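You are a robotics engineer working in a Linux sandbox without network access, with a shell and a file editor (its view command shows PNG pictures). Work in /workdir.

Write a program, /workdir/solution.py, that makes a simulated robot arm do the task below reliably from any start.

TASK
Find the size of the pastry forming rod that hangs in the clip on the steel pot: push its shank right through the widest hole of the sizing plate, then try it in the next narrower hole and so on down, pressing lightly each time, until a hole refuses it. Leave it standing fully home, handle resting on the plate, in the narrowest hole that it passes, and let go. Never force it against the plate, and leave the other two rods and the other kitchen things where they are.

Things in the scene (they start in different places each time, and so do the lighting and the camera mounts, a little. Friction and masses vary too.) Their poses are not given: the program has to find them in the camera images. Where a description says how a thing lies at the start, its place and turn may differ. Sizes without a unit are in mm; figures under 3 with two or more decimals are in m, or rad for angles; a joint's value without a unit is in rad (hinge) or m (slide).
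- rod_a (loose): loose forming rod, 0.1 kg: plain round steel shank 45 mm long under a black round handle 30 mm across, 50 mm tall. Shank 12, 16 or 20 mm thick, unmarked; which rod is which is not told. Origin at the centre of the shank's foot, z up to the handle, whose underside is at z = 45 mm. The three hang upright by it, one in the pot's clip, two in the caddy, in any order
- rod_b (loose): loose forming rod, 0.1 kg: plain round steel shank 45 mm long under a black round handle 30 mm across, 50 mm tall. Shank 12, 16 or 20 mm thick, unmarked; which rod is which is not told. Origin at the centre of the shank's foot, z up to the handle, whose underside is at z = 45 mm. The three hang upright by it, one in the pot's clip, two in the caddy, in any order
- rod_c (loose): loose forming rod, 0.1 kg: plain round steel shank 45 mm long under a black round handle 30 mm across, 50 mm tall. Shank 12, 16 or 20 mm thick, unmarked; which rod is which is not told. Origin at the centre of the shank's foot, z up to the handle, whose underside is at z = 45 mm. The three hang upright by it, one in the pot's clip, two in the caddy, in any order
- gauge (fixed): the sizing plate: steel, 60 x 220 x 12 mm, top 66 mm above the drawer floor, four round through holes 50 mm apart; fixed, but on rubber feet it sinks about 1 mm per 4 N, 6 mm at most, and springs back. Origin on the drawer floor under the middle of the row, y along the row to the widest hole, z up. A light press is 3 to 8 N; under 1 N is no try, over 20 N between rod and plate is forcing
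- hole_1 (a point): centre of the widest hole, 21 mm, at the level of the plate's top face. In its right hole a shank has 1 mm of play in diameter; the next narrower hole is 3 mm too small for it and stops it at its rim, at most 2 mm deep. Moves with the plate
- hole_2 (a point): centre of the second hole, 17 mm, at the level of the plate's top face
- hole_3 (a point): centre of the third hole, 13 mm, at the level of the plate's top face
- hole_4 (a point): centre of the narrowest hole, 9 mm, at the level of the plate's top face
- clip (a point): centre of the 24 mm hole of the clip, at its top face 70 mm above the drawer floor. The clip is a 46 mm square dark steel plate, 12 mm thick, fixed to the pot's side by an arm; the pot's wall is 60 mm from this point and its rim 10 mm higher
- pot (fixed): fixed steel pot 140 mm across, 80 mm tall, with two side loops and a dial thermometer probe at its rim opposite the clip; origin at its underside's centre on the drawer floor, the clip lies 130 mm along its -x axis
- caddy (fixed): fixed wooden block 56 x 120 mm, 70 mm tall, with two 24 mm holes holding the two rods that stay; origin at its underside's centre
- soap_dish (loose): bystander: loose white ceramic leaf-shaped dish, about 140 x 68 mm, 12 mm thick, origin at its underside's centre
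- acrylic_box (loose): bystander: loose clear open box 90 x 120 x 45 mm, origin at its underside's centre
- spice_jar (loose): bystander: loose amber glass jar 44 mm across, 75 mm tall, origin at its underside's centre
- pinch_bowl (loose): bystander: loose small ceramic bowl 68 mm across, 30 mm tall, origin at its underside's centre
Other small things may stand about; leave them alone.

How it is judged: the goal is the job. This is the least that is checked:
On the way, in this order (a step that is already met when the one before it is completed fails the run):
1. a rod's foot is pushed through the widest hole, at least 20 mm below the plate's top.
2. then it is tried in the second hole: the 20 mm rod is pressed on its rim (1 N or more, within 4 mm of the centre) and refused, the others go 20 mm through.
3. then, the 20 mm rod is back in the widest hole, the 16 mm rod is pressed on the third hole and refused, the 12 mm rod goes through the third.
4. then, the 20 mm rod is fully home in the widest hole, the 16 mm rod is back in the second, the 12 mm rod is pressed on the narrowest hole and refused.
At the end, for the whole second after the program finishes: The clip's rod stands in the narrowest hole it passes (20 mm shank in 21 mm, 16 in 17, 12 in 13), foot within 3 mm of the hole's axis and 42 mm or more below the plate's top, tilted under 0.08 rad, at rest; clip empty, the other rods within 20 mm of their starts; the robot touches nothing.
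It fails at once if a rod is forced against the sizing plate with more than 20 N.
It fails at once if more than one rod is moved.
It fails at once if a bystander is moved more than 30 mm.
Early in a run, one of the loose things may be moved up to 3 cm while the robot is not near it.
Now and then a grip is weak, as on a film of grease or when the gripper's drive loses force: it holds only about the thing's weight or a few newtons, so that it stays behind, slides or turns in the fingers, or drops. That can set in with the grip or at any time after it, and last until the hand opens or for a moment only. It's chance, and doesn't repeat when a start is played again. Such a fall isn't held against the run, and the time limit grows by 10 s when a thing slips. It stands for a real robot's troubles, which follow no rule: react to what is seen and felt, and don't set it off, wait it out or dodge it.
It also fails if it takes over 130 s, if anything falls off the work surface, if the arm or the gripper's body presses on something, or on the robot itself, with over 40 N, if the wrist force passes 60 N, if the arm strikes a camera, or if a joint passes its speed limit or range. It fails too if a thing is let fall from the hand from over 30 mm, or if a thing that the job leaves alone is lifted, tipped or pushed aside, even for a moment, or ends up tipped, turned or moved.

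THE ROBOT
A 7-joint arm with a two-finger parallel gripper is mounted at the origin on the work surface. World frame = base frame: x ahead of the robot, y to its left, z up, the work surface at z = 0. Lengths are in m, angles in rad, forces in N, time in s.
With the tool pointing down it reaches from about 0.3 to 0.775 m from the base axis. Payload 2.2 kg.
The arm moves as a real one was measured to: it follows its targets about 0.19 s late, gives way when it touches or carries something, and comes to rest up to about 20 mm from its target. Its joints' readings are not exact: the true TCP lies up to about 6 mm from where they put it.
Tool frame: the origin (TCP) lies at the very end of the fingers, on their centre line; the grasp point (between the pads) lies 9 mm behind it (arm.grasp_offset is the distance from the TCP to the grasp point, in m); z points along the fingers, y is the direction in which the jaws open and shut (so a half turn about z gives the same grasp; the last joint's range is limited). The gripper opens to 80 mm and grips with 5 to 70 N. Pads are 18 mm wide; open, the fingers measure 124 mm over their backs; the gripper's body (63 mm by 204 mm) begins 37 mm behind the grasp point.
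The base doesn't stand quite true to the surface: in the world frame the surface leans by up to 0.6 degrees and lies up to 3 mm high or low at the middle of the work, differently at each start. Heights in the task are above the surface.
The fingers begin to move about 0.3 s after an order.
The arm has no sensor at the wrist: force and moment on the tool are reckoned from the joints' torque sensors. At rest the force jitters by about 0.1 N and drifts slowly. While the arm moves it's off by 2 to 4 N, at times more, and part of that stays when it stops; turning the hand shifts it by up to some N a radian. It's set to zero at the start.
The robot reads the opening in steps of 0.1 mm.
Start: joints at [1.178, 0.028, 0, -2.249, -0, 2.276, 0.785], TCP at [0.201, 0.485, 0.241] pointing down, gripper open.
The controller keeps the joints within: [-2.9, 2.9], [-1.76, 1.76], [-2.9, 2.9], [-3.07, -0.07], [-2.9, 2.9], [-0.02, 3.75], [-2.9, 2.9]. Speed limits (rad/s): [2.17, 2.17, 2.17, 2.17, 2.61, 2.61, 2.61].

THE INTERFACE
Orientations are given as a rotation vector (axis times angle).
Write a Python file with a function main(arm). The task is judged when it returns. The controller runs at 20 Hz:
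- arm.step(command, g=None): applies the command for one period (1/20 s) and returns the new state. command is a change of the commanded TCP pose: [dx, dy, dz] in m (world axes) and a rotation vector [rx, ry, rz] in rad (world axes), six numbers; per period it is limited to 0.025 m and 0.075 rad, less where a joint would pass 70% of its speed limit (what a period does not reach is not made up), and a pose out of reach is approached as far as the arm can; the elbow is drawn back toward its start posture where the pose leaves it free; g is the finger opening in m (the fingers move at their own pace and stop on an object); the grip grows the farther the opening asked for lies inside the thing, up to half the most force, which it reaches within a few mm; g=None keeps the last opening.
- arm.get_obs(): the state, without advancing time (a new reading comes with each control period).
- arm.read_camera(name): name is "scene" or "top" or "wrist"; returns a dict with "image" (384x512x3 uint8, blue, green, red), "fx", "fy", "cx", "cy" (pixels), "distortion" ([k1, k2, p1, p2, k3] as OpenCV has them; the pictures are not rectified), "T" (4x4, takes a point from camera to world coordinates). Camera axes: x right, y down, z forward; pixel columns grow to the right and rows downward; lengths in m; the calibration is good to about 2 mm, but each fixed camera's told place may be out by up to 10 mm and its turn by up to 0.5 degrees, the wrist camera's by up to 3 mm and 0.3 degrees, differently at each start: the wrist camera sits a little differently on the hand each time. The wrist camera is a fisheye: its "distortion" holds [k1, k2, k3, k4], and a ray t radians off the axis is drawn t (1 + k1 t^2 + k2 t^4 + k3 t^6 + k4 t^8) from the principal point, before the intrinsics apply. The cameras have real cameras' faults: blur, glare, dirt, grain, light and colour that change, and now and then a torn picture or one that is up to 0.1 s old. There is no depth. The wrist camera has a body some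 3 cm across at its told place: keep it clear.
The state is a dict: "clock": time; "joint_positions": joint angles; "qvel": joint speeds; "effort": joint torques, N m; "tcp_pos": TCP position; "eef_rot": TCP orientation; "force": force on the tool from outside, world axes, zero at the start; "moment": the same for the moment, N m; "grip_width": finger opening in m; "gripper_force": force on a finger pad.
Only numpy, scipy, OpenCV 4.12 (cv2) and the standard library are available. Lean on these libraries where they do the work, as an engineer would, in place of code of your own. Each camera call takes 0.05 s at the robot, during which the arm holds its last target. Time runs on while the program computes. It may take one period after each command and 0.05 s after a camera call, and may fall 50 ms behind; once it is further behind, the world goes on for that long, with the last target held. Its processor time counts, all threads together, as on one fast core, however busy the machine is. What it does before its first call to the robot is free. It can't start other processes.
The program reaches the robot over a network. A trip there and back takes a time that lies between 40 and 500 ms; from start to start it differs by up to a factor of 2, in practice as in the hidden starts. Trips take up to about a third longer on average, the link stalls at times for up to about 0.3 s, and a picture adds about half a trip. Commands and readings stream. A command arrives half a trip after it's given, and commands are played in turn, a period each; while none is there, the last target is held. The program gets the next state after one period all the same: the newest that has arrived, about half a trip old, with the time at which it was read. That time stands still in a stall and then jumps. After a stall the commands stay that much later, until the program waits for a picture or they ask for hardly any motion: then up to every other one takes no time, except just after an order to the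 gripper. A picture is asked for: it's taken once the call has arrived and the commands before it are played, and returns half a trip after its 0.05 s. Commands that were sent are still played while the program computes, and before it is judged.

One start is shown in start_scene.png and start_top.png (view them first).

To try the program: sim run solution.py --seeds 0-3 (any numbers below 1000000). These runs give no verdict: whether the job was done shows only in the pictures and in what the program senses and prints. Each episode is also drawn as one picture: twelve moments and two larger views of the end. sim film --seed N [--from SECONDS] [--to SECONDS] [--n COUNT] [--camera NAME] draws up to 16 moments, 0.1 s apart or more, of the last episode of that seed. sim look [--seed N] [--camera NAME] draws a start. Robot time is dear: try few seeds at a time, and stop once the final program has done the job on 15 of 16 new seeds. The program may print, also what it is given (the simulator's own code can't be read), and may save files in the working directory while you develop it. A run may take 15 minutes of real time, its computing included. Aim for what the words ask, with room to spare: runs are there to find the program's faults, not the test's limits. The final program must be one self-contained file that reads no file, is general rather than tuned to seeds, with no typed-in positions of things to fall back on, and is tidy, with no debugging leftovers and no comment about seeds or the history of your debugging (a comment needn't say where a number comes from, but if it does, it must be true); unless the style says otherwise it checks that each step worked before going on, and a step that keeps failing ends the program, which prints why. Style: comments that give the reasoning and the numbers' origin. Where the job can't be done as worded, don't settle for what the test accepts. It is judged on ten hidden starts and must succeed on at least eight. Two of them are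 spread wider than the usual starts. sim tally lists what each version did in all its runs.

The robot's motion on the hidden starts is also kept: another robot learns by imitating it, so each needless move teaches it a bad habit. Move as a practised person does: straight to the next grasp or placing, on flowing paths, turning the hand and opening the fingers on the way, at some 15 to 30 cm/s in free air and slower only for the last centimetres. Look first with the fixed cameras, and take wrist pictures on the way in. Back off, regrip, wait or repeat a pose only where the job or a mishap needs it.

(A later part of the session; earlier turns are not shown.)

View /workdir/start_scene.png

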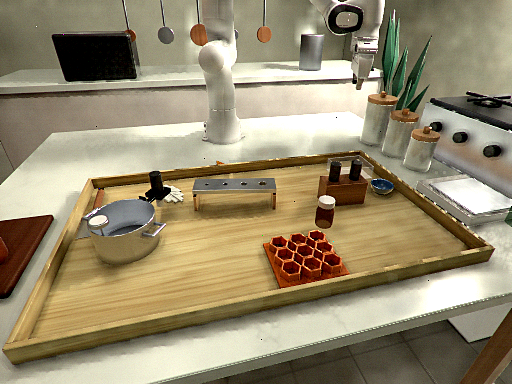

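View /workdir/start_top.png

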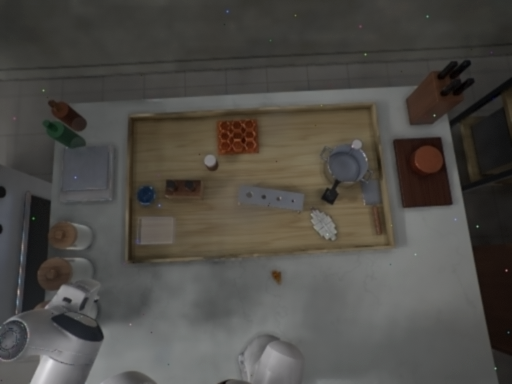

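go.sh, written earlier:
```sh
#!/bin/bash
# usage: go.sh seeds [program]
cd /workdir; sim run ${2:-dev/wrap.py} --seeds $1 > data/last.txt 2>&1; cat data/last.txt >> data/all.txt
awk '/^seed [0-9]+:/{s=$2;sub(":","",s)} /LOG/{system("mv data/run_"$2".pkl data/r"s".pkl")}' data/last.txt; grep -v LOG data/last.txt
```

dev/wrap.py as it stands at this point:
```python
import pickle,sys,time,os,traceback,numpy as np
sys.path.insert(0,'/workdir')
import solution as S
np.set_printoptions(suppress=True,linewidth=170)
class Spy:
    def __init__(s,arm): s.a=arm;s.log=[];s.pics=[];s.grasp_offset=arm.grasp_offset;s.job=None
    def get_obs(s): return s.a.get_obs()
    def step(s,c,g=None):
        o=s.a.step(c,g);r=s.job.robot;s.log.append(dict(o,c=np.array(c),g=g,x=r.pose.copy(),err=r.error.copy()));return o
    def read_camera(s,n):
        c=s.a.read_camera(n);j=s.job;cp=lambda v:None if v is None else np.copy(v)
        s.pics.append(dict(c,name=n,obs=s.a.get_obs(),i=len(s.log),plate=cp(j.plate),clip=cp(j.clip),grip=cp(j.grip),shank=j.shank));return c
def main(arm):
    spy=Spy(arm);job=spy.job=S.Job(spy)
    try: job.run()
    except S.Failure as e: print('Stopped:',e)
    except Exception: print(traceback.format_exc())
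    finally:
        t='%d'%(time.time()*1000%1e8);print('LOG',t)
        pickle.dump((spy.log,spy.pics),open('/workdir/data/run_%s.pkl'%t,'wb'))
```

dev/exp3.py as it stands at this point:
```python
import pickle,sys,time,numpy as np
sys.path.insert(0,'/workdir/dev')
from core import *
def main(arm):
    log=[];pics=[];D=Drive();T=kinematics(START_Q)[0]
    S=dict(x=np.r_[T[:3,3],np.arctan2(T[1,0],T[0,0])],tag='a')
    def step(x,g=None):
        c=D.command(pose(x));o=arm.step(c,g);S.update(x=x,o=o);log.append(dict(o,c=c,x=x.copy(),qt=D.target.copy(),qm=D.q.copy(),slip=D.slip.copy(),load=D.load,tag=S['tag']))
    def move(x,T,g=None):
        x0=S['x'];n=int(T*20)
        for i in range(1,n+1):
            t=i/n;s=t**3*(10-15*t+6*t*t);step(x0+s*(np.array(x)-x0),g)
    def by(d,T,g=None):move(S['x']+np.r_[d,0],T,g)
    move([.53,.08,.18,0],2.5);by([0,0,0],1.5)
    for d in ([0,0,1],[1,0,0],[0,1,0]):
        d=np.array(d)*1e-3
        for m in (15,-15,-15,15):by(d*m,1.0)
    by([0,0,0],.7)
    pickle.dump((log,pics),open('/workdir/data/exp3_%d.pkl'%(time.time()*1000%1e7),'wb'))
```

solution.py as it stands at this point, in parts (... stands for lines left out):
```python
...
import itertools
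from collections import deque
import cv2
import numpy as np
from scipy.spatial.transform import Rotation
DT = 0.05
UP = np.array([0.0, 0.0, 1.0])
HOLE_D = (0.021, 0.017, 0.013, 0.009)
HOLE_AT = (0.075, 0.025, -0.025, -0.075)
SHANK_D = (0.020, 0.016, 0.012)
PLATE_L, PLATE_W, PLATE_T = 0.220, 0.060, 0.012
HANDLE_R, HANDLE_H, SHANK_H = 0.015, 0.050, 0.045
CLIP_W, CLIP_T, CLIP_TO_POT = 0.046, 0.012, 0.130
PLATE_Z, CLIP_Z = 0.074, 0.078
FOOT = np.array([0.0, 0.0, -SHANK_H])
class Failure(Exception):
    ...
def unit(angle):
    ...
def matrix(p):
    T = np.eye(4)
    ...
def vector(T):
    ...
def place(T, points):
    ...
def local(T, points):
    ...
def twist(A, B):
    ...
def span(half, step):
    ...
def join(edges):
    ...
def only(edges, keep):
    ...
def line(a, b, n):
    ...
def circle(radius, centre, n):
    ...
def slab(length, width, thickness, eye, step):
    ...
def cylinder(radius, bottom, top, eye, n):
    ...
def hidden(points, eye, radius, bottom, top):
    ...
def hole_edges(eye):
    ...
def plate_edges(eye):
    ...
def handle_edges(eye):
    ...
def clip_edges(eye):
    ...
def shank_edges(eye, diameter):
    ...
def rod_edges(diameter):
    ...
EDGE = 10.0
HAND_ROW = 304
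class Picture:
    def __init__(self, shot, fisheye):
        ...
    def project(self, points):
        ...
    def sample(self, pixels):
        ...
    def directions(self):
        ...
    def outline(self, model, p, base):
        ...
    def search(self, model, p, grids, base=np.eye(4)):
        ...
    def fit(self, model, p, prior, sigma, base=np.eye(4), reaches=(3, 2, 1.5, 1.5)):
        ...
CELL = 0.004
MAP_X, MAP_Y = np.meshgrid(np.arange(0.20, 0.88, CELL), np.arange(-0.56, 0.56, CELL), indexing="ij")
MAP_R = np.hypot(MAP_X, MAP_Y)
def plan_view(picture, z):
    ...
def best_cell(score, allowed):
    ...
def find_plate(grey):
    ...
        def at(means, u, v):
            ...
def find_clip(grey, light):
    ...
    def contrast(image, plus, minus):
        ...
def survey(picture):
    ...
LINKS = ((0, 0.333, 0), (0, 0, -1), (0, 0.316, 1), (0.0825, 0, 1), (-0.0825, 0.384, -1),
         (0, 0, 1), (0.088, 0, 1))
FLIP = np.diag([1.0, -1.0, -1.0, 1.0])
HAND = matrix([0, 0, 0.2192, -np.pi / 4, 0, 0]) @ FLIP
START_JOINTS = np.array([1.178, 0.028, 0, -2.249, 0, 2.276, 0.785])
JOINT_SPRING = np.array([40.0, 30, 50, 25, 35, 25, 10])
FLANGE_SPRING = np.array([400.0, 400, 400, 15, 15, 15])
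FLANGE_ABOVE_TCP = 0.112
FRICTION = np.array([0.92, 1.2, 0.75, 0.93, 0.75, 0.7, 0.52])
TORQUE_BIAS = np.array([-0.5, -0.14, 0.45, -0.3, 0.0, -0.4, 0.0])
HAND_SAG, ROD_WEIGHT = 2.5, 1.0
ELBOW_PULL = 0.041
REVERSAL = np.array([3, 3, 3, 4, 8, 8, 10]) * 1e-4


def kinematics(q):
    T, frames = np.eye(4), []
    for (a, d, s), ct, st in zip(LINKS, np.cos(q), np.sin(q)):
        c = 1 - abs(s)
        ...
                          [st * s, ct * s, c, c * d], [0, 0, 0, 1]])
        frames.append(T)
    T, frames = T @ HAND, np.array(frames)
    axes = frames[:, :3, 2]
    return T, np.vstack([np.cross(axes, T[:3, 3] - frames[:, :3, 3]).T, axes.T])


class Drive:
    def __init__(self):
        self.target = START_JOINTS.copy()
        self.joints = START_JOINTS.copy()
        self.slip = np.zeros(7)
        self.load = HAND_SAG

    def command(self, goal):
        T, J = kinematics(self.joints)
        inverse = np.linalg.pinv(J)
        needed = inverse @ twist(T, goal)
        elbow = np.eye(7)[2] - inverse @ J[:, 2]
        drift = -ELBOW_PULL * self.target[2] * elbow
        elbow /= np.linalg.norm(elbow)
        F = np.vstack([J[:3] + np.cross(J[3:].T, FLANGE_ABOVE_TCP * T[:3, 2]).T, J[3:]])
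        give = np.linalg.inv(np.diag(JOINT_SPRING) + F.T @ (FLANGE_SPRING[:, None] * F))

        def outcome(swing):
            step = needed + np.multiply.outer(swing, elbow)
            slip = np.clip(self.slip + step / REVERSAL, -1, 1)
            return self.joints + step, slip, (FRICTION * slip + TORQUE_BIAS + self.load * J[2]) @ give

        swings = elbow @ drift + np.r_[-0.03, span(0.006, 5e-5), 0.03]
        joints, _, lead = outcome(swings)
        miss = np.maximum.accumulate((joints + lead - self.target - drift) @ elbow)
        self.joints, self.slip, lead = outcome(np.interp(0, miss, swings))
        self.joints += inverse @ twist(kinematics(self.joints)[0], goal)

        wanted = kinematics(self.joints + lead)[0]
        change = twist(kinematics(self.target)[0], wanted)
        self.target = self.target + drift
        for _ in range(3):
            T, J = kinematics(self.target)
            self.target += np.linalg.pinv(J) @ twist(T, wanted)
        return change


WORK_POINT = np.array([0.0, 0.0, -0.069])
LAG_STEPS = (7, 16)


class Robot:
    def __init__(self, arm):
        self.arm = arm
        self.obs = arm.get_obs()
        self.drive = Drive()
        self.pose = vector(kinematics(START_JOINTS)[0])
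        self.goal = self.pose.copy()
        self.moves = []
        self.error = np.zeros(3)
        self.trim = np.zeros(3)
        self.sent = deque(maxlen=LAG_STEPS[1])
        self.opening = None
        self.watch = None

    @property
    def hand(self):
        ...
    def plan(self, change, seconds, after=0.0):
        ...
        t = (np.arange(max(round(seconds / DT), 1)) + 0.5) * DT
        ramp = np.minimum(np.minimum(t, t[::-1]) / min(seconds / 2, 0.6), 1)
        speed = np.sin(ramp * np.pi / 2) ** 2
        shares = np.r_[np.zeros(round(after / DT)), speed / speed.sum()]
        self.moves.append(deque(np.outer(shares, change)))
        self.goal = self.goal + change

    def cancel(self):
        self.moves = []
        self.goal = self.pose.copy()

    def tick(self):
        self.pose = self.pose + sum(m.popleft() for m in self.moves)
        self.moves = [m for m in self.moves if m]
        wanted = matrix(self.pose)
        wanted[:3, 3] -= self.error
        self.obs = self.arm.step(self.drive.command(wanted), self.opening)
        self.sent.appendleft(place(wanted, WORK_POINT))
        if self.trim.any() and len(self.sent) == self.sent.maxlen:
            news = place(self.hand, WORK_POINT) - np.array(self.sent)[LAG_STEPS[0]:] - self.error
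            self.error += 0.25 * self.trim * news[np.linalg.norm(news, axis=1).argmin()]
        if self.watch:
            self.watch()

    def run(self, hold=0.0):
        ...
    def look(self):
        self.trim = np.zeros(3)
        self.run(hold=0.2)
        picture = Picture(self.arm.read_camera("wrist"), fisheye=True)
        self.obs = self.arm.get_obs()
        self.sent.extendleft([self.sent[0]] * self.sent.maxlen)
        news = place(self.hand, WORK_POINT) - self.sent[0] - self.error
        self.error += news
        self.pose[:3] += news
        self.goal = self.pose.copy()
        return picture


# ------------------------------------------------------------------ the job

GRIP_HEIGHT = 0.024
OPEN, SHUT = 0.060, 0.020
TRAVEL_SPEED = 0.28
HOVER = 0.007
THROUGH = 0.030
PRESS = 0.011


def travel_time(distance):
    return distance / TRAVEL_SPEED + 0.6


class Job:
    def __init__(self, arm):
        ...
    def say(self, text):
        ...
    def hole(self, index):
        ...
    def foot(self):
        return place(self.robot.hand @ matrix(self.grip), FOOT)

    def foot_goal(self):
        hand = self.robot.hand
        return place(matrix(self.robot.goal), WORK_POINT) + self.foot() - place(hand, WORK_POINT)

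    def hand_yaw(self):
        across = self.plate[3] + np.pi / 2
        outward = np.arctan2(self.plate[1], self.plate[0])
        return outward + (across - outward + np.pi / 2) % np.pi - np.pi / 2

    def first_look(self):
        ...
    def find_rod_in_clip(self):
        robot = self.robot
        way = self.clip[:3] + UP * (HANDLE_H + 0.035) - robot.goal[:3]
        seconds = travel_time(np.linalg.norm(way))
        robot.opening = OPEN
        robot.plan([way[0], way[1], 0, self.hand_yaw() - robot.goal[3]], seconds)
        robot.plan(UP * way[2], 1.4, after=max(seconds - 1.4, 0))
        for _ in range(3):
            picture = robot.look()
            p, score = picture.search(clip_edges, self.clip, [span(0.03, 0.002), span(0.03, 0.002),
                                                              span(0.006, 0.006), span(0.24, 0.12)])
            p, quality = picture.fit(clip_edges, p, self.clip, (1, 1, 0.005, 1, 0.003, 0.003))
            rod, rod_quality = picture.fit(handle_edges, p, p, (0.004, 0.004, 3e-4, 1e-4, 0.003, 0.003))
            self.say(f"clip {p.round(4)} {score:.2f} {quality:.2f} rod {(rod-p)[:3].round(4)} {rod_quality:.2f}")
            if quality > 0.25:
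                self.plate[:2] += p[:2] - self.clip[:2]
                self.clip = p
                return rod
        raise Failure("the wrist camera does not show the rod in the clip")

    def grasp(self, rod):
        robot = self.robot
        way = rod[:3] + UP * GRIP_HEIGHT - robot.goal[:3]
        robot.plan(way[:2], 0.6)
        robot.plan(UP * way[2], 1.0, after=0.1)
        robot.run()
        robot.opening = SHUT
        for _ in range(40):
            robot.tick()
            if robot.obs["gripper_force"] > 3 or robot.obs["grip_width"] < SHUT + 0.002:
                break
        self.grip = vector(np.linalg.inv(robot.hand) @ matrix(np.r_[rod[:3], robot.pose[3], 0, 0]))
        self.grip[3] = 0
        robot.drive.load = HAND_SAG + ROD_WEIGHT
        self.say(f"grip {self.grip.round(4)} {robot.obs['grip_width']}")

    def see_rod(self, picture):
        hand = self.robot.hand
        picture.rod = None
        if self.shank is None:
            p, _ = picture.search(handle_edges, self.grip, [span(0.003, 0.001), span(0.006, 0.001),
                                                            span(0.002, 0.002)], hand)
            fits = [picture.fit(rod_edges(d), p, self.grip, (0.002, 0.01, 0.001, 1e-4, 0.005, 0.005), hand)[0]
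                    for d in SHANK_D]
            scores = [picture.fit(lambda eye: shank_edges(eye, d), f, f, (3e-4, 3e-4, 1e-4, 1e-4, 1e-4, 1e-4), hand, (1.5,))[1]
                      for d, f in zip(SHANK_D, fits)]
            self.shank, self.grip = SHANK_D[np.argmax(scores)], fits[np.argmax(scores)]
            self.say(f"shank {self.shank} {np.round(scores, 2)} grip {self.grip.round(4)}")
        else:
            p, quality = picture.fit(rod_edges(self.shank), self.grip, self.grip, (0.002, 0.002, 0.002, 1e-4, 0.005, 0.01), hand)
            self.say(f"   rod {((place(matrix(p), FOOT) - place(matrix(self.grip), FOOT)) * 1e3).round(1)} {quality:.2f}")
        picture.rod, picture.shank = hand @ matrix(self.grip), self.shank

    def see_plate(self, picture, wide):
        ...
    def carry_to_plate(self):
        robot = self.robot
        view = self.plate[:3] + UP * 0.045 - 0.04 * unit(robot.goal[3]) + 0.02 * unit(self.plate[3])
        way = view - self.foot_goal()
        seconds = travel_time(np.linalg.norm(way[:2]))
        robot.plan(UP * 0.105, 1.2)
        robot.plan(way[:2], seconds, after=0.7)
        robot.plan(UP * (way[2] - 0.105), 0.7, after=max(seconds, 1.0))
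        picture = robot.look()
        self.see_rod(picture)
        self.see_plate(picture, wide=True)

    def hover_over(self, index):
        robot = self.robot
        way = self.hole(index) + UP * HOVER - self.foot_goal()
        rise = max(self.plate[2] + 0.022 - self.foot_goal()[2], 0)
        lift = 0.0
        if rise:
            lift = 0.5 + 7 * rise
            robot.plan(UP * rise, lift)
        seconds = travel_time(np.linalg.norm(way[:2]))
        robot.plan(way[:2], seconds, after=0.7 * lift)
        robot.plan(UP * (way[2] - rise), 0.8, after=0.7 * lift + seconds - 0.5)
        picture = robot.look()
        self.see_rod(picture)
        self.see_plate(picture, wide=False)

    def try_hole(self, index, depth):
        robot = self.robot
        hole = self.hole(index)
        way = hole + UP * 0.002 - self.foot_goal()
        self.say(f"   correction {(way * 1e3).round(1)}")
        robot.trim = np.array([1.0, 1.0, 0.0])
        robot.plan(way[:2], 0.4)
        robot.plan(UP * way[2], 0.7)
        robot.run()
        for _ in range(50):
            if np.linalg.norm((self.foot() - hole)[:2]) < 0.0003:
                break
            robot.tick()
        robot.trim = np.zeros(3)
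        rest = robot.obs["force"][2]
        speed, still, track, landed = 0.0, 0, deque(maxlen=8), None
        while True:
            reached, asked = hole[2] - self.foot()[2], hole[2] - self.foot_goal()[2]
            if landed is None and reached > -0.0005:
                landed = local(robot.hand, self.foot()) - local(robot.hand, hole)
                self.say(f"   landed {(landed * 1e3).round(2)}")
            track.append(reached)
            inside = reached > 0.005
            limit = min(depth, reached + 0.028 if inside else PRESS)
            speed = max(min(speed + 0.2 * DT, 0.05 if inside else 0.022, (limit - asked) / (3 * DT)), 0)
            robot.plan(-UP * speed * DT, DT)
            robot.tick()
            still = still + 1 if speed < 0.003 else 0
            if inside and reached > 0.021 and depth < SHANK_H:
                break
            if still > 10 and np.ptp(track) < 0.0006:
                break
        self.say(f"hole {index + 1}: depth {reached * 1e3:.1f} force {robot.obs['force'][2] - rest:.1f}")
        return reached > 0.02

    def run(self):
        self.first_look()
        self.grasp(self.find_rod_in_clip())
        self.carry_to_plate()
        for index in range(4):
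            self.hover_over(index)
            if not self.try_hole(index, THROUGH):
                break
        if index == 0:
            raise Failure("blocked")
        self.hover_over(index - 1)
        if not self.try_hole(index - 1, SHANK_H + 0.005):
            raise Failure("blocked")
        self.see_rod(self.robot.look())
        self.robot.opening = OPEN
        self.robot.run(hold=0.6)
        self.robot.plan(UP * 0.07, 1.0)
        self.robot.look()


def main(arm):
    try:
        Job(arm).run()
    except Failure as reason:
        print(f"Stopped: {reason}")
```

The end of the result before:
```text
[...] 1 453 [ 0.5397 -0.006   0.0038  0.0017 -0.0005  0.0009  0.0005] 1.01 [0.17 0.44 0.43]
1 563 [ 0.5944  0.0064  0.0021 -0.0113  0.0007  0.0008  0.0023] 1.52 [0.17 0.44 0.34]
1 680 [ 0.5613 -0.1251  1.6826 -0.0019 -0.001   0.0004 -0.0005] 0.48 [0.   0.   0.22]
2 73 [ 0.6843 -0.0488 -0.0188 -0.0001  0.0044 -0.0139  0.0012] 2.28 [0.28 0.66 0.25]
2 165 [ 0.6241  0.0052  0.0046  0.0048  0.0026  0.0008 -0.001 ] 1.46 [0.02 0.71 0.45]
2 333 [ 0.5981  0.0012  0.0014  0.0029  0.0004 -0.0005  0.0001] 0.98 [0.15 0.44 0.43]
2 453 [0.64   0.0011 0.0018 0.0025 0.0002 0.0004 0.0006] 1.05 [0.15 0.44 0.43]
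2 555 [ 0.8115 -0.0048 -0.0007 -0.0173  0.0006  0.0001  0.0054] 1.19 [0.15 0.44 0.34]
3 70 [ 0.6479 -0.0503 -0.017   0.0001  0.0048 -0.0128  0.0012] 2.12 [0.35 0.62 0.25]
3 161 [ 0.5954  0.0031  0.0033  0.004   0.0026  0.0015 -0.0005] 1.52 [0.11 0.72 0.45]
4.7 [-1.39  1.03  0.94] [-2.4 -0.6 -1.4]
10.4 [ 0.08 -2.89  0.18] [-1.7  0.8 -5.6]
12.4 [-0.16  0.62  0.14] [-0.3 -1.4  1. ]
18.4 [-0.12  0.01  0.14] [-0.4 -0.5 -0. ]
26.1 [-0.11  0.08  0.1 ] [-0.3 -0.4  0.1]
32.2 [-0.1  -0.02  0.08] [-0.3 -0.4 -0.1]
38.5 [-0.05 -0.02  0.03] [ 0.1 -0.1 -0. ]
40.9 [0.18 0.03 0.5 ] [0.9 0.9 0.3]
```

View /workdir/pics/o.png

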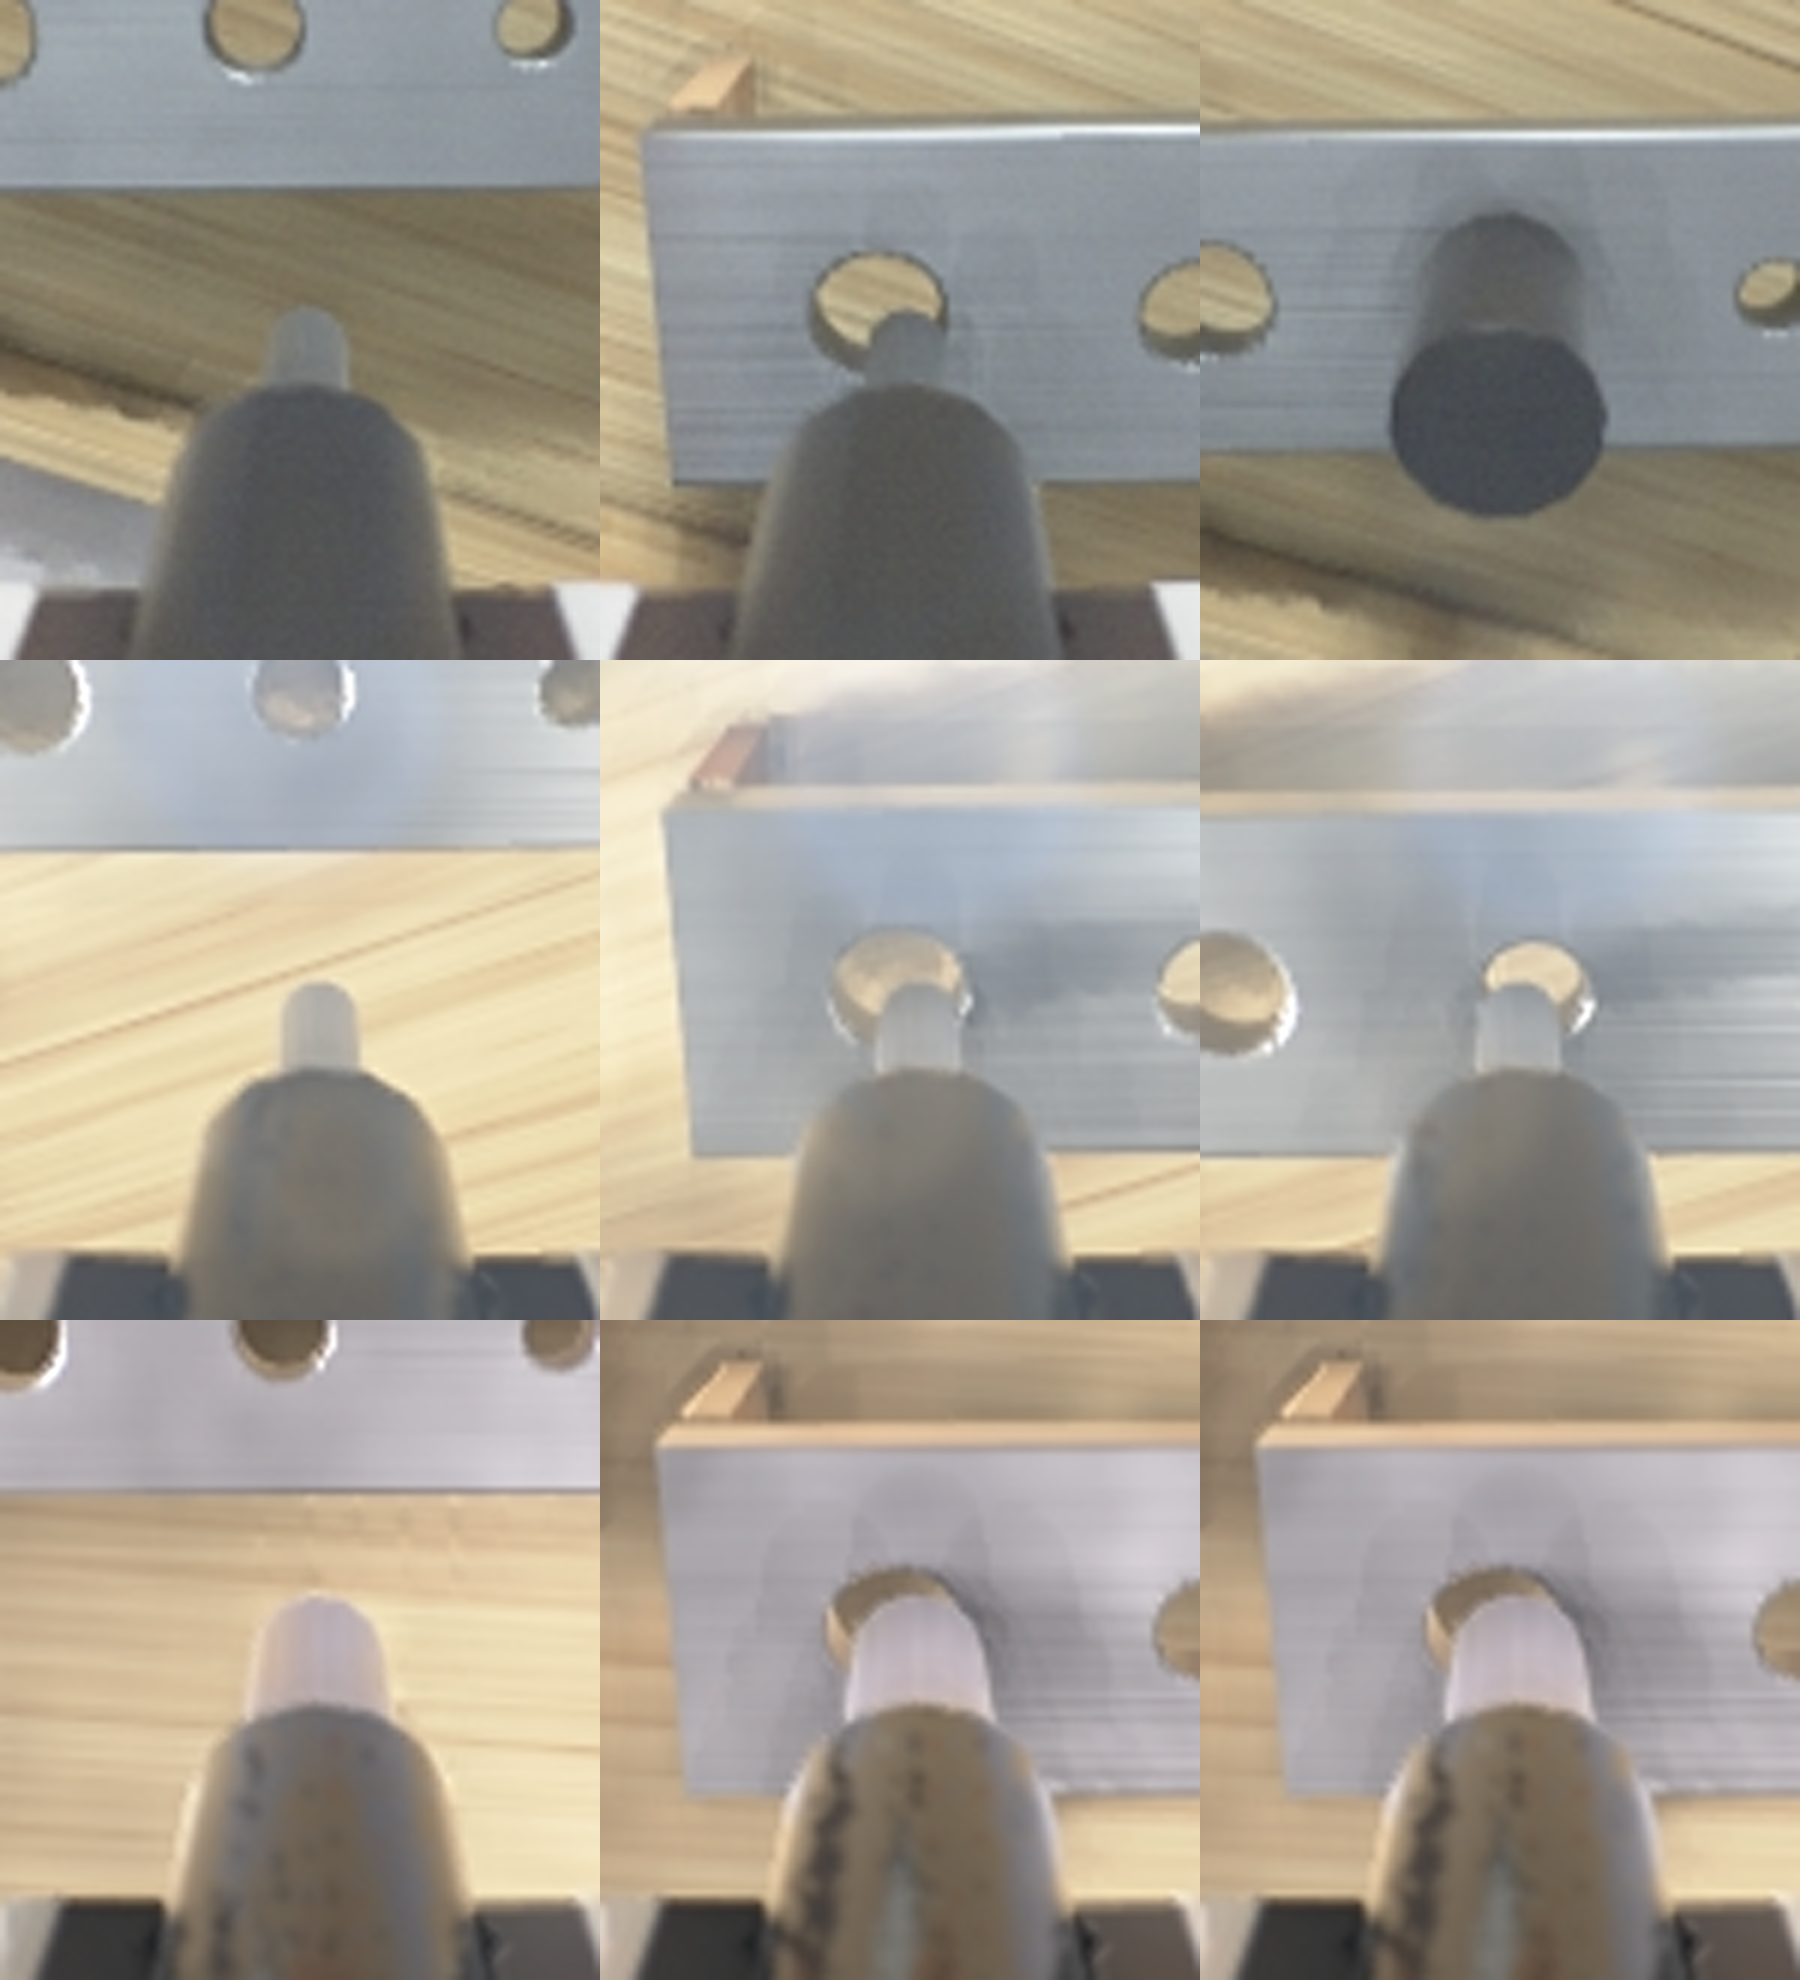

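```bash
cd /workdir; cat > dev/s1.py <<'E'
import numpy as np
def over(T,d,m,c,beta):
    t=(np.arange(round(T/.05))+.5)*.05;v=np.sin(np.minimum(np.minimum(t,t[::-1])/min(T/2,.6),1)*np.pi/2)**2;x=np.r_[0,0,np.cumsum(v/v.sum()*d),[d]*30]
    u=x[2:]+beta*np.diff(x,2)/.0025;uu=np.interp(np.arange(0,len(u)*.05,.002),np.arange(len(u))*.05+.05,u,left=0);q=w=0;mx=0
    for a in uu: w+=.002*(a-q-c*w)/m;q+=.002*w;mx=max(mx,q)
    return mx-d
for m,c in((.012,.09),(.012,.12),(.016,.14),(.02,.16)):
    print(m,c,[[round(float(over(T,50,m,c,b)),1) for b in(0,.004,.007,.01)] for T in(.8,1.0)])
E
python3 dev/s1.py
```

```text
0.012 0.09 [[4.9, 2.9, 1.7, 1.1], [3.0, 1.8, 1.0, 0.7]]
0.012 0.12 [[2.7, 1.5, 1.1, 0.9], [1.8, 1.0, 0.7, 0.6]]
0.016 0.14 [[3.2, 2.2, 1.6, 1.3], [2.3, 1.6, 1.2, 1.0]]
0.02 0.16 [[3.4, 2.5, 2.0, 1.7], [2.6, 1.9, 1.6, 1.3]]
```

```bash
cd /workdir; python3 - <<'E'
s=open('solution.py').read()
def rep(a,b):
    global s
    assert s.count(a)==1,a
    s=s.replace(a,b)
rep('''        F = np.vstack([J[:3] + np.cross(J[3:].T, FLANGE_ABOVE_TCP * T[:3, 2]).T, J[3:]])
        give = np.linalg.inv(np.diag(JOINT_SPRING) + F.T @ (FLANGE_SPRING[:, None] * F))
''','''        give = np.linalg.inv(stiffness(T, J))
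''')
rep('''class Drive:
''','''def stiffness(T, J):
    F = np.vstack([J[:3] + np.cross(J[3:].T, FLANGE_ABOVE_TCP * T[:3, 2]).T, J[3:]])
    return np.diag(JOINT_SPRING) + F.T @ (FLANGE_SPRING[:, None] * F)


class Drive:
''')
rep("def command(self, goal):","def command(self, goal, acceleration):")
rep('''        change = twist(kinematics(self.target)[0], wanted)
''','''        wanted[:3, 3] += INERTIA * acceleration
        change = twist(kinematics(self.target)[0], wanted)
''')
rep('''        return change
''','''        return change

    def came_to_rest(self, hand):
        T, J = kinematics(self.joints)
        K = stiffness(T, J)
        slip = np.clip(self.slip - K @ np.linalg.pinv(J) @ twist(T, hand) / FRICTION, -1, 1)
        self.joints = self.joints - np.linalg.solve(K, FRICTION * (slip - self.slip))
        self.slip = slip
        return kinematics(self.joints)[0]
''')
rep("ELBOW_PULL = 0.041","ELBOW_PULL = 0.041\nINERTIA = 0.008")
rep('''        self.pose = self.pose + sum(m.popleft() for m in self.moves)
''','''        step = sum((m.popleft() for m in self.moves), np.zeros(6))
        acceleration = (step - self.step)[:3] / DT ** 2
        self.pose, self.step = self.pose + step, step
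''')
rep("self.drive.command(wanted)","self.drive.command(wanted, acceleration)")
rep('''        self.moves = []
        self.error''','''        self.moves = []
        self.step = np.zeros(6)
        self.error''')
rep('''        self.watch = None

    @property''','''        self.watch = None
        self.mount = np.linalg.inv(self.hand) @ arm.read_camera("wrist")["T"]

    @property''')
rep('''        self.sent.extendleft([self.sent[0]] * self.sent.maxlen)
        news = place(self.hand, WORK_POINT) - self.sent[0] - self.error
        self.error += news
        self.pose[:3] += news
        self.goal = self.pose.copy()
''','''        picture.hand = picture.T @ np.linalg.inv(self.mount)
        rest = self.hand
        rest[:3, 3] -= self.error
        rest = self.drive.came_to_rest(rest)
        self.sent.extendleft([place(rest, WORK_POINT)] * self.sent.maxlen)
        self.error = place(self.hand, WORK_POINT) - self.sent[0]
        rest[:3, 3] += self.error
        self.pose = vector(rest)
        self.goal = self.pose.copy()
''')
rep('''    def cancel(self):''','''    def plan_to(self, point, turn, seconds):
        pass

    def cancel(self):''')
rep("        hand = self.robot.hand\n        picture.rod = None","        hand = picture.hand\n        picture.rod = None")
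rep("PRESS = 0.011","PRESS = 0.013\nSLANT = 0.003")
# pose is that of the work point, so that levelling the hand does not shift the foot
rep('''        wanted = matrix(self.pose)
        wanted[:3, 3] -= self.error
''','''        wanted = matrix(self.pose)
        wanted[:3, 3] -= self.error + wanted[:3, :3] @ WORK_POINT
''')
rep("self.pose = vector(kinematics(START_JOINTS)[0])","self.pose = work_pose(kinematics(START_JOINTS)[0])")
rep("self.pose = vector(rest)","self.pose = work_pose(rest)")
rep("class Robot:","def work_pose(hand):\n    return np.r_[place(hand, WORK_POINT), vector(hand)[3:]]\n\n\nclass Robot:")
rep('''    def plan_to(self, point, turn, seconds):
        pass
''','''    def turn(self, angles, seconds):
        self.plan(np.r_[0, 0, 0, np.array(angles) - self.goal[3:]], seconds)
''')
rep("return place(matrix(self.robot.goal), WORK_POINT) + self.foot()","return self.robot.goal[:3] + self.foot()")
rep("UP * (HANDLE_H + 0.035) - robot.goal[:3]","UP * (HANDLE_H + 0.035) + WORK_POINT - robot.goal[:3]")
rep("robot.plan([way[0], way[1], 0, self.hand_yaw() - robot.goal[3]], seconds)","robot.plan(way[:2], seconds)\n        robot.turn((self.hand_yaw(), 0, 0), seconds - 0.3)")
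rep("UP * GRIP_HEIGHT - robot.goal[:3]\n","UP * GRIP_HEIGHT + WORK_POINT - robot.goal[:3]\n        robot.turn((self.hand_yaw(), 0, 0), 0.6)\n")
rep('''        way = self.hole(index) + UP * HOVER - self.foot_goal()
''','''        way = self.hole(index) + self.sight() * HOVER - self.foot_goal()
''')
rep('''        seconds = travel_time(np.linalg.norm(way[:2]))
        robot.plan(way[:2], seconds, after=0.7 * lift)
''','''        seconds = 1.0
        robot.turn((self.hand_yaw(), 0, 0), seconds)
        robot.plan(way[:2], seconds, after=0.6 * lift)
''')
rep("after=0.7 * lift + seconds - 0.5","after=0.6 * lift + seconds - 0.6")
rep('''    def hand_yaw(self):''','''    def sight(self):
        ray = (self.robot.hand @ self.robot.mount)[:3, 3] - self.foot()
        return ray / ray[2]

    def hand_yaw(self):''')
a=s.index("        way = hole + UP * 0.002");b=s.index("    def run(self):\n        self.first")
s=s[:a]+'''        sight = self.sight()

        def off_line(point):
            return (point - hole - sight * min(point[2] - hole[2], 1) * 1)[:2]

        way = -off_line(self.foot_goal())
        self.say(f"   correction {(way * 1e3).round(1)} height {(self.foot() - hole)[2] * 1e3:.1f}")
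        robot.trim = np.array([1.0, 1.0, 0.0])
        robot.plan(way, 0.4)
        robot.plan(-sight * max(self.foot_goal()[2] - hole[2] - SLANT, 0.001), 0.7)
        robot.run()
        play = (HOLE_D[index] - self.shank) / 2
        tolerance = max(0.0003, 0.4 * abs(play))
        for waited in range(60):
            if np.linalg.norm(off_line(self.foot())) < tolerance and (waited > 3 or tolerance > 0.0008):
                break
            robot.tick()
        robot.trim = np.zeros(3)
        rest = robot.obs["force"][2]
        speed, still, track, landed = 0.0, 0, deque(maxlen=8), None
        while True:
            reached, asked = hole[2] - self.foot()[2], hole[2] - self.foot_goal()[2]
            if landed is None and reached > -0.0005:
                landed = np.r_[off_line(self.foot()), 0] @ robot.hand[:3, :3]
                self.say(f"   waited {waited} landed {(landed * 1e3).round(2)}")
            track.append(reached)
            inside = reached > 0.005
            limit = min(depth, reached + 0.028 if inside else PRESS)
            speed = max(min(speed + 0.2 * DT, 0.05 if inside else 0.015, (limit - asked) / (3 * DT)), 0)
            robot.plan(-(sight if asked < SLANT else UP) * speed * DT, DT)
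            robot.tick()
            still = still + 1 if speed < 0.003 else 0
            if inside and reached > 0.021 and depth < SHANK_H:
                break
            if still > 10 and np.ptp(track) < 0.0006:
                break
        self.say(f"hole {index + 1}: depth {reached * 1e3:.1f} force {robot.obs['force'][2] - rest:.1f}")
        return reached > 0.02

'''+s[b:]
open('solution.py','w').write(s)
w=open('dev/wrap.py').read()
w=w.replace("j=s.job;cp=","j=s.job or type('J',(),dict(plate=None,clip=None,grip=None,shank=None));cp=").replace("def main(arm):\n    spy=Spy(arm);job=spy.job=S.Job(spy)","def main(arm,Job=S.Job):\n    spy=Spy(arm);job=spy.job=Job(spy)")
open('dev/wrap.py','w').write(w)
E
cat > dev/probe.py <<'E'
import sys
sys.path.insert(0,'/workdir/dev')
import wrap
from wrap import S,np
class Job(S.Job):
    def run(s):
        s.first_look();s.grasp(s.find_rod_in_clip());s.carry_to_plate();r=s.robot
        i=S.SHANK_D.index(s.shank)
        for off in ((0,0),(-.8,0),(.8,0),(0,.8),(0,-.8),(-1.5,0),(1.5,0)):
            s.hover_over(i);true=s.plate.copy();s.plate[:3]+=r.hand[:3,:3]@np.r_[off,0]*1e-3
            ok=s.try_hole(i,0.0215);s.plate=true
            if ok:break
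        else: return
        r.plan(S.UP*0.014,.6);r.run(.3);R=r.hand[:3,:3].copy();pts=[]
        for ax in (0,1):
            for m in (1,-2):
                r.plan(R[:,ax]*m*.004,.5);r.run(.75);pts.append((s.foot()-s.hole(i))@R*1e3)
            r.plan(R[:,ax]*.004,.4)
        pts=np.array(pts);print('WALLS',pts[:,:2].round(2).tolist(),'centre',pts[:2,0].mean().round(2),pts[2:,1].mean().round(2))
        r.plan(-S.UP*0.045,1.6);r.run(1.0);print('HOME',((s.hole(i)-s.foot())[2]*1e3).round(1),r.obs['force'].round(1));r.look()
def main(arm): wrap.main(arm,Job)
E
dev/go.sh 1-4 dev/probe.py
```

```text
seed 1: ran (32.68 s, 0.23 s of it while the program computed)
  peaks (forces smoothed over 0.04 s; joint_speed as a share of its limit): {'wrist_N': 5.04, 'joint_speed': 0.35}
  printed:
      5.2 s  clip [ 0.5519 -0.2715  0.075  -0.0652 -0.0015  0.0007] 0.67 0.66 rod [0.0003 0.0002 0.0001] 0.71
      7.4 s  grip [ 0.0014 -0.0013 -0.0231  0.     -0.0035  0.0027] 0.029526
     10.9 s  shank 0.012 [0.04 0.   0.59] grip [ 0.001   0.0009 -0.0228  0.     -0.0047 -0.0005]
     10.9 s     plate [ 0.4641  0.1145  0.0752  1.935  -0.0001 -0.0011] 0.78
     12.9 s     rod [0.1 0.3 0.5] 0.38
     12.9 s     plate [ 0.4633  0.1137  0.0742  1.9323 -0.001  -0.0038] 0.70
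     12.9 s     correction [ 3.6 -0.3] height 5.7
     15.0 s     waited 13 landed [ 0.65  0.18 -0.  ]
     16.0 s  hole 3: depth 4.0 force 5.5
     18.4 s     rod [1.5 0.9 1.5] 0.40
     18.4 s     plate [ 0.463   0.1139  0.0739  1.933  -0.0023 -0.0022] 0.66
     18.4 s     correction [-1.3 -0.4] height 6.2
     20.6 s     waited 16 landed [-0.04 -0.02 -0.  ]
     22.0 s  hole 3: depth 21.0 force 0.2
    WALLS [[-0.23, 0.52], [-3.31, 0.5], [-1.93, 1.9], [-1.78, -0.29]] centre -1.77 0.81
    HOME 48.2 [-5.7 -1.1  3.7]
seed 2: ran (34.48 s, 0.15 s of it while the program computed)
  peaks (forces smoothed over 0.04 s; joint_speed as a share of its limit): {'wrist_N': 5.21, 'joint_speed': 0.35}
  printed:
      5.4 s  clip [ 0.4998 -0.2555  0.0744 -0.2933 -0.001   0.0002] 0.68 0.72 rod [ 0.0002  0.0001 -0.    ] 0.67
      7.7 s  grip [-0.0001 -0.0004 -0.0234  0.     -0.0025  0.0002] 0.029412
     10.7 s  shank 0.012 [0.13 0.04 0.88] grip [-0.0011 -0.0011 -0.0235  0.     -0.0071 -0.0014]
     10.7 s     plate [ 0.5367 -0.0663  0.074   1.2479  0.0005  0.003 ] 0.88
     12.8 s     rod [ 0.2 -0.1 -0.1] 0.55
     12.8 s     plate [ 0.5362 -0.0662  0.0729  1.2482  0.0006  0.0037] 0.81
     12.8 s     correction [3.  0.1] height 6.3
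     14.9 s     waited 10 landed [ 0.28  0.39 -0.  ]
     15.8 s  hole 3: depth 3.1 force 7.2
     18.4 s     rod [ 0.2  0.  -0.1] 0.47
     18.4 s     plate [ 0.5366 -0.0664  0.0729  1.2527  0.0009  0.0052] 0.91
     18.4 s     correction [-0.2  0.8] height 6.4
     21.7 s     waited 35 landed [ 0.15 -0.44  0.  ]
     23.5 s  hole 3: depth 21.4 force 2.0
    WALLS [[-0.84, -0.1], [-4.01, 0.01], [-2.46, 1.29], [-2.47, -1.03]] centre -2.42 0.13
    HOME 47.6 [-4.1  0.4  3.8]
seed 3: ran (33.36 s, 0.13 s of it while the program computed)
  peaks (forces smoothed over 0.04 s; joint_speed as a share of its limit): {'wrist_N': 5.51, 'joint_speed': 0.32}
  printed:
      5.0 s  clip [ 0.5692 -0.169   0.076   0.0462 -0.0005 -0.0003] 0.69 0.74 rod [ 0.      0.0004 -0.    ] 0.67
      7.3 s  grip [ 0.0014 -0.0007 -0.023   0.     -0.0031  0.0009] 0.029298
     10.3 s  shank 0.02 [0.52 0.29 0.03] grip [ 0.0008 -0.001  -0.0236  0.     -0.0052 -0.    ]
     10.3 s     plate [ 0.5767  0.0718  0.0742  1.6419 -0.0008  0.0052] 0.94
     12.5 s     rod [ 1.3 -0.   0.9] 0.63
     12.5 s     plate [ 0.5774  0.0722  0.074   1.6407 -0.0006  0.0067] 0.80
     12.5 s     correction [5.3 1.3] height 5.6
     15.1 s     waited 21 landed [ 0.6   0.55 -0.  ]
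     16.0 s  hole 1: depth 2.4 force 7.1
     18.5 s     rod [ 1.1 -0.   0.5] 0.59
     18.5 s     plate [ 0.5774  0.0724  0.0744  1.6426 -0.0012  0.0064] 0.83
     18.5 s     correction [-1.5 -0.4] height 6.3
     21.0 s     waited 21 landed [-0.07  0.   -0.  ]
     22.6 s  hole 1: depth 21.1 force -0.2
    WALLS [[-0.88, 0.11], [-4.09, 0.13], [-2.49, 1.05], [-2.31, -0.98]] centre -2.49 0.03
    HOME 47.2 [-1.1 -2.3  1.2]
seed 4: ran (36.53 s, 0.2 s of it while the program computed)
  peaks (forces smoothed over 0.04 s; joint_speed as a share of its limit): {'wrist_N': 5.34, 'joint_speed': 0.34}
  printed:
      5.9 s  clip [ 0.4737 -0.2373  0.0777 -0.3712 -0.0013  0.0003] 0.76 0.81 rod [0.0002 0.0001 0.    ] 0.73
      8.2 s  grip [ 0.0016 -0.0009 -0.0234  0.     -0.0024  0.0004] 0.029526
     11.8 s  shank 0.012 [0.06 0.28 0.64] grip [ 0.0005 -0.0007 -0.0231  0.     -0.0071 -0.0026]
     11.8 s     plate [ 0.6282  0.0819  0.0753  1.2453 -0.0008  0.0055] 0.90
     14.2 s     rod [ 0.7 -0.2 -0.2] 0.58
     14.2 s     plate [ 0.6272  0.0816  0.0739  1.2478 -0.0019  0.0104] 0.98
     14.2 s     correction [1.5 0. ] height 6.4
     15.9 s     waited 4 landed [0.56 0.39 0.  ]
     16.8 s  hole 3: depth 2.6 force 6.2
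     19.4 s     rod [-0.4 -0.2 -0.4] 0.62
     19.4 s     plate [ 0.6271  0.0818  0.0737  1.2471 -0.0029  0.0124] 0.98
     19.4 s     correction [-1.4  0.4] height 6.2
     23.9 s     waited 59 landed [ 0.28 -0.08  0.  ]
     25.5 s  hole 3: depth 21.2 force -0.5
    WALLS [[-0.31, -0.01], [-3.12, 0.22], [-2.02, 1.14], [-1.98, -0.82]] centre -1.72 0.16
    HOME 46.7 [0.6 3.9 2.7]
seed 1 drawn, picture: /workdir/pics/film_37_1.png
seed 2 drawn, picture: /workdir/pics/film_37_2.png
seed 3 drawn, picture: /workdir/pics/film_37_3.png
seed 4 drawn, picture: /workdir/pics/film_37_4.png
4 run
```

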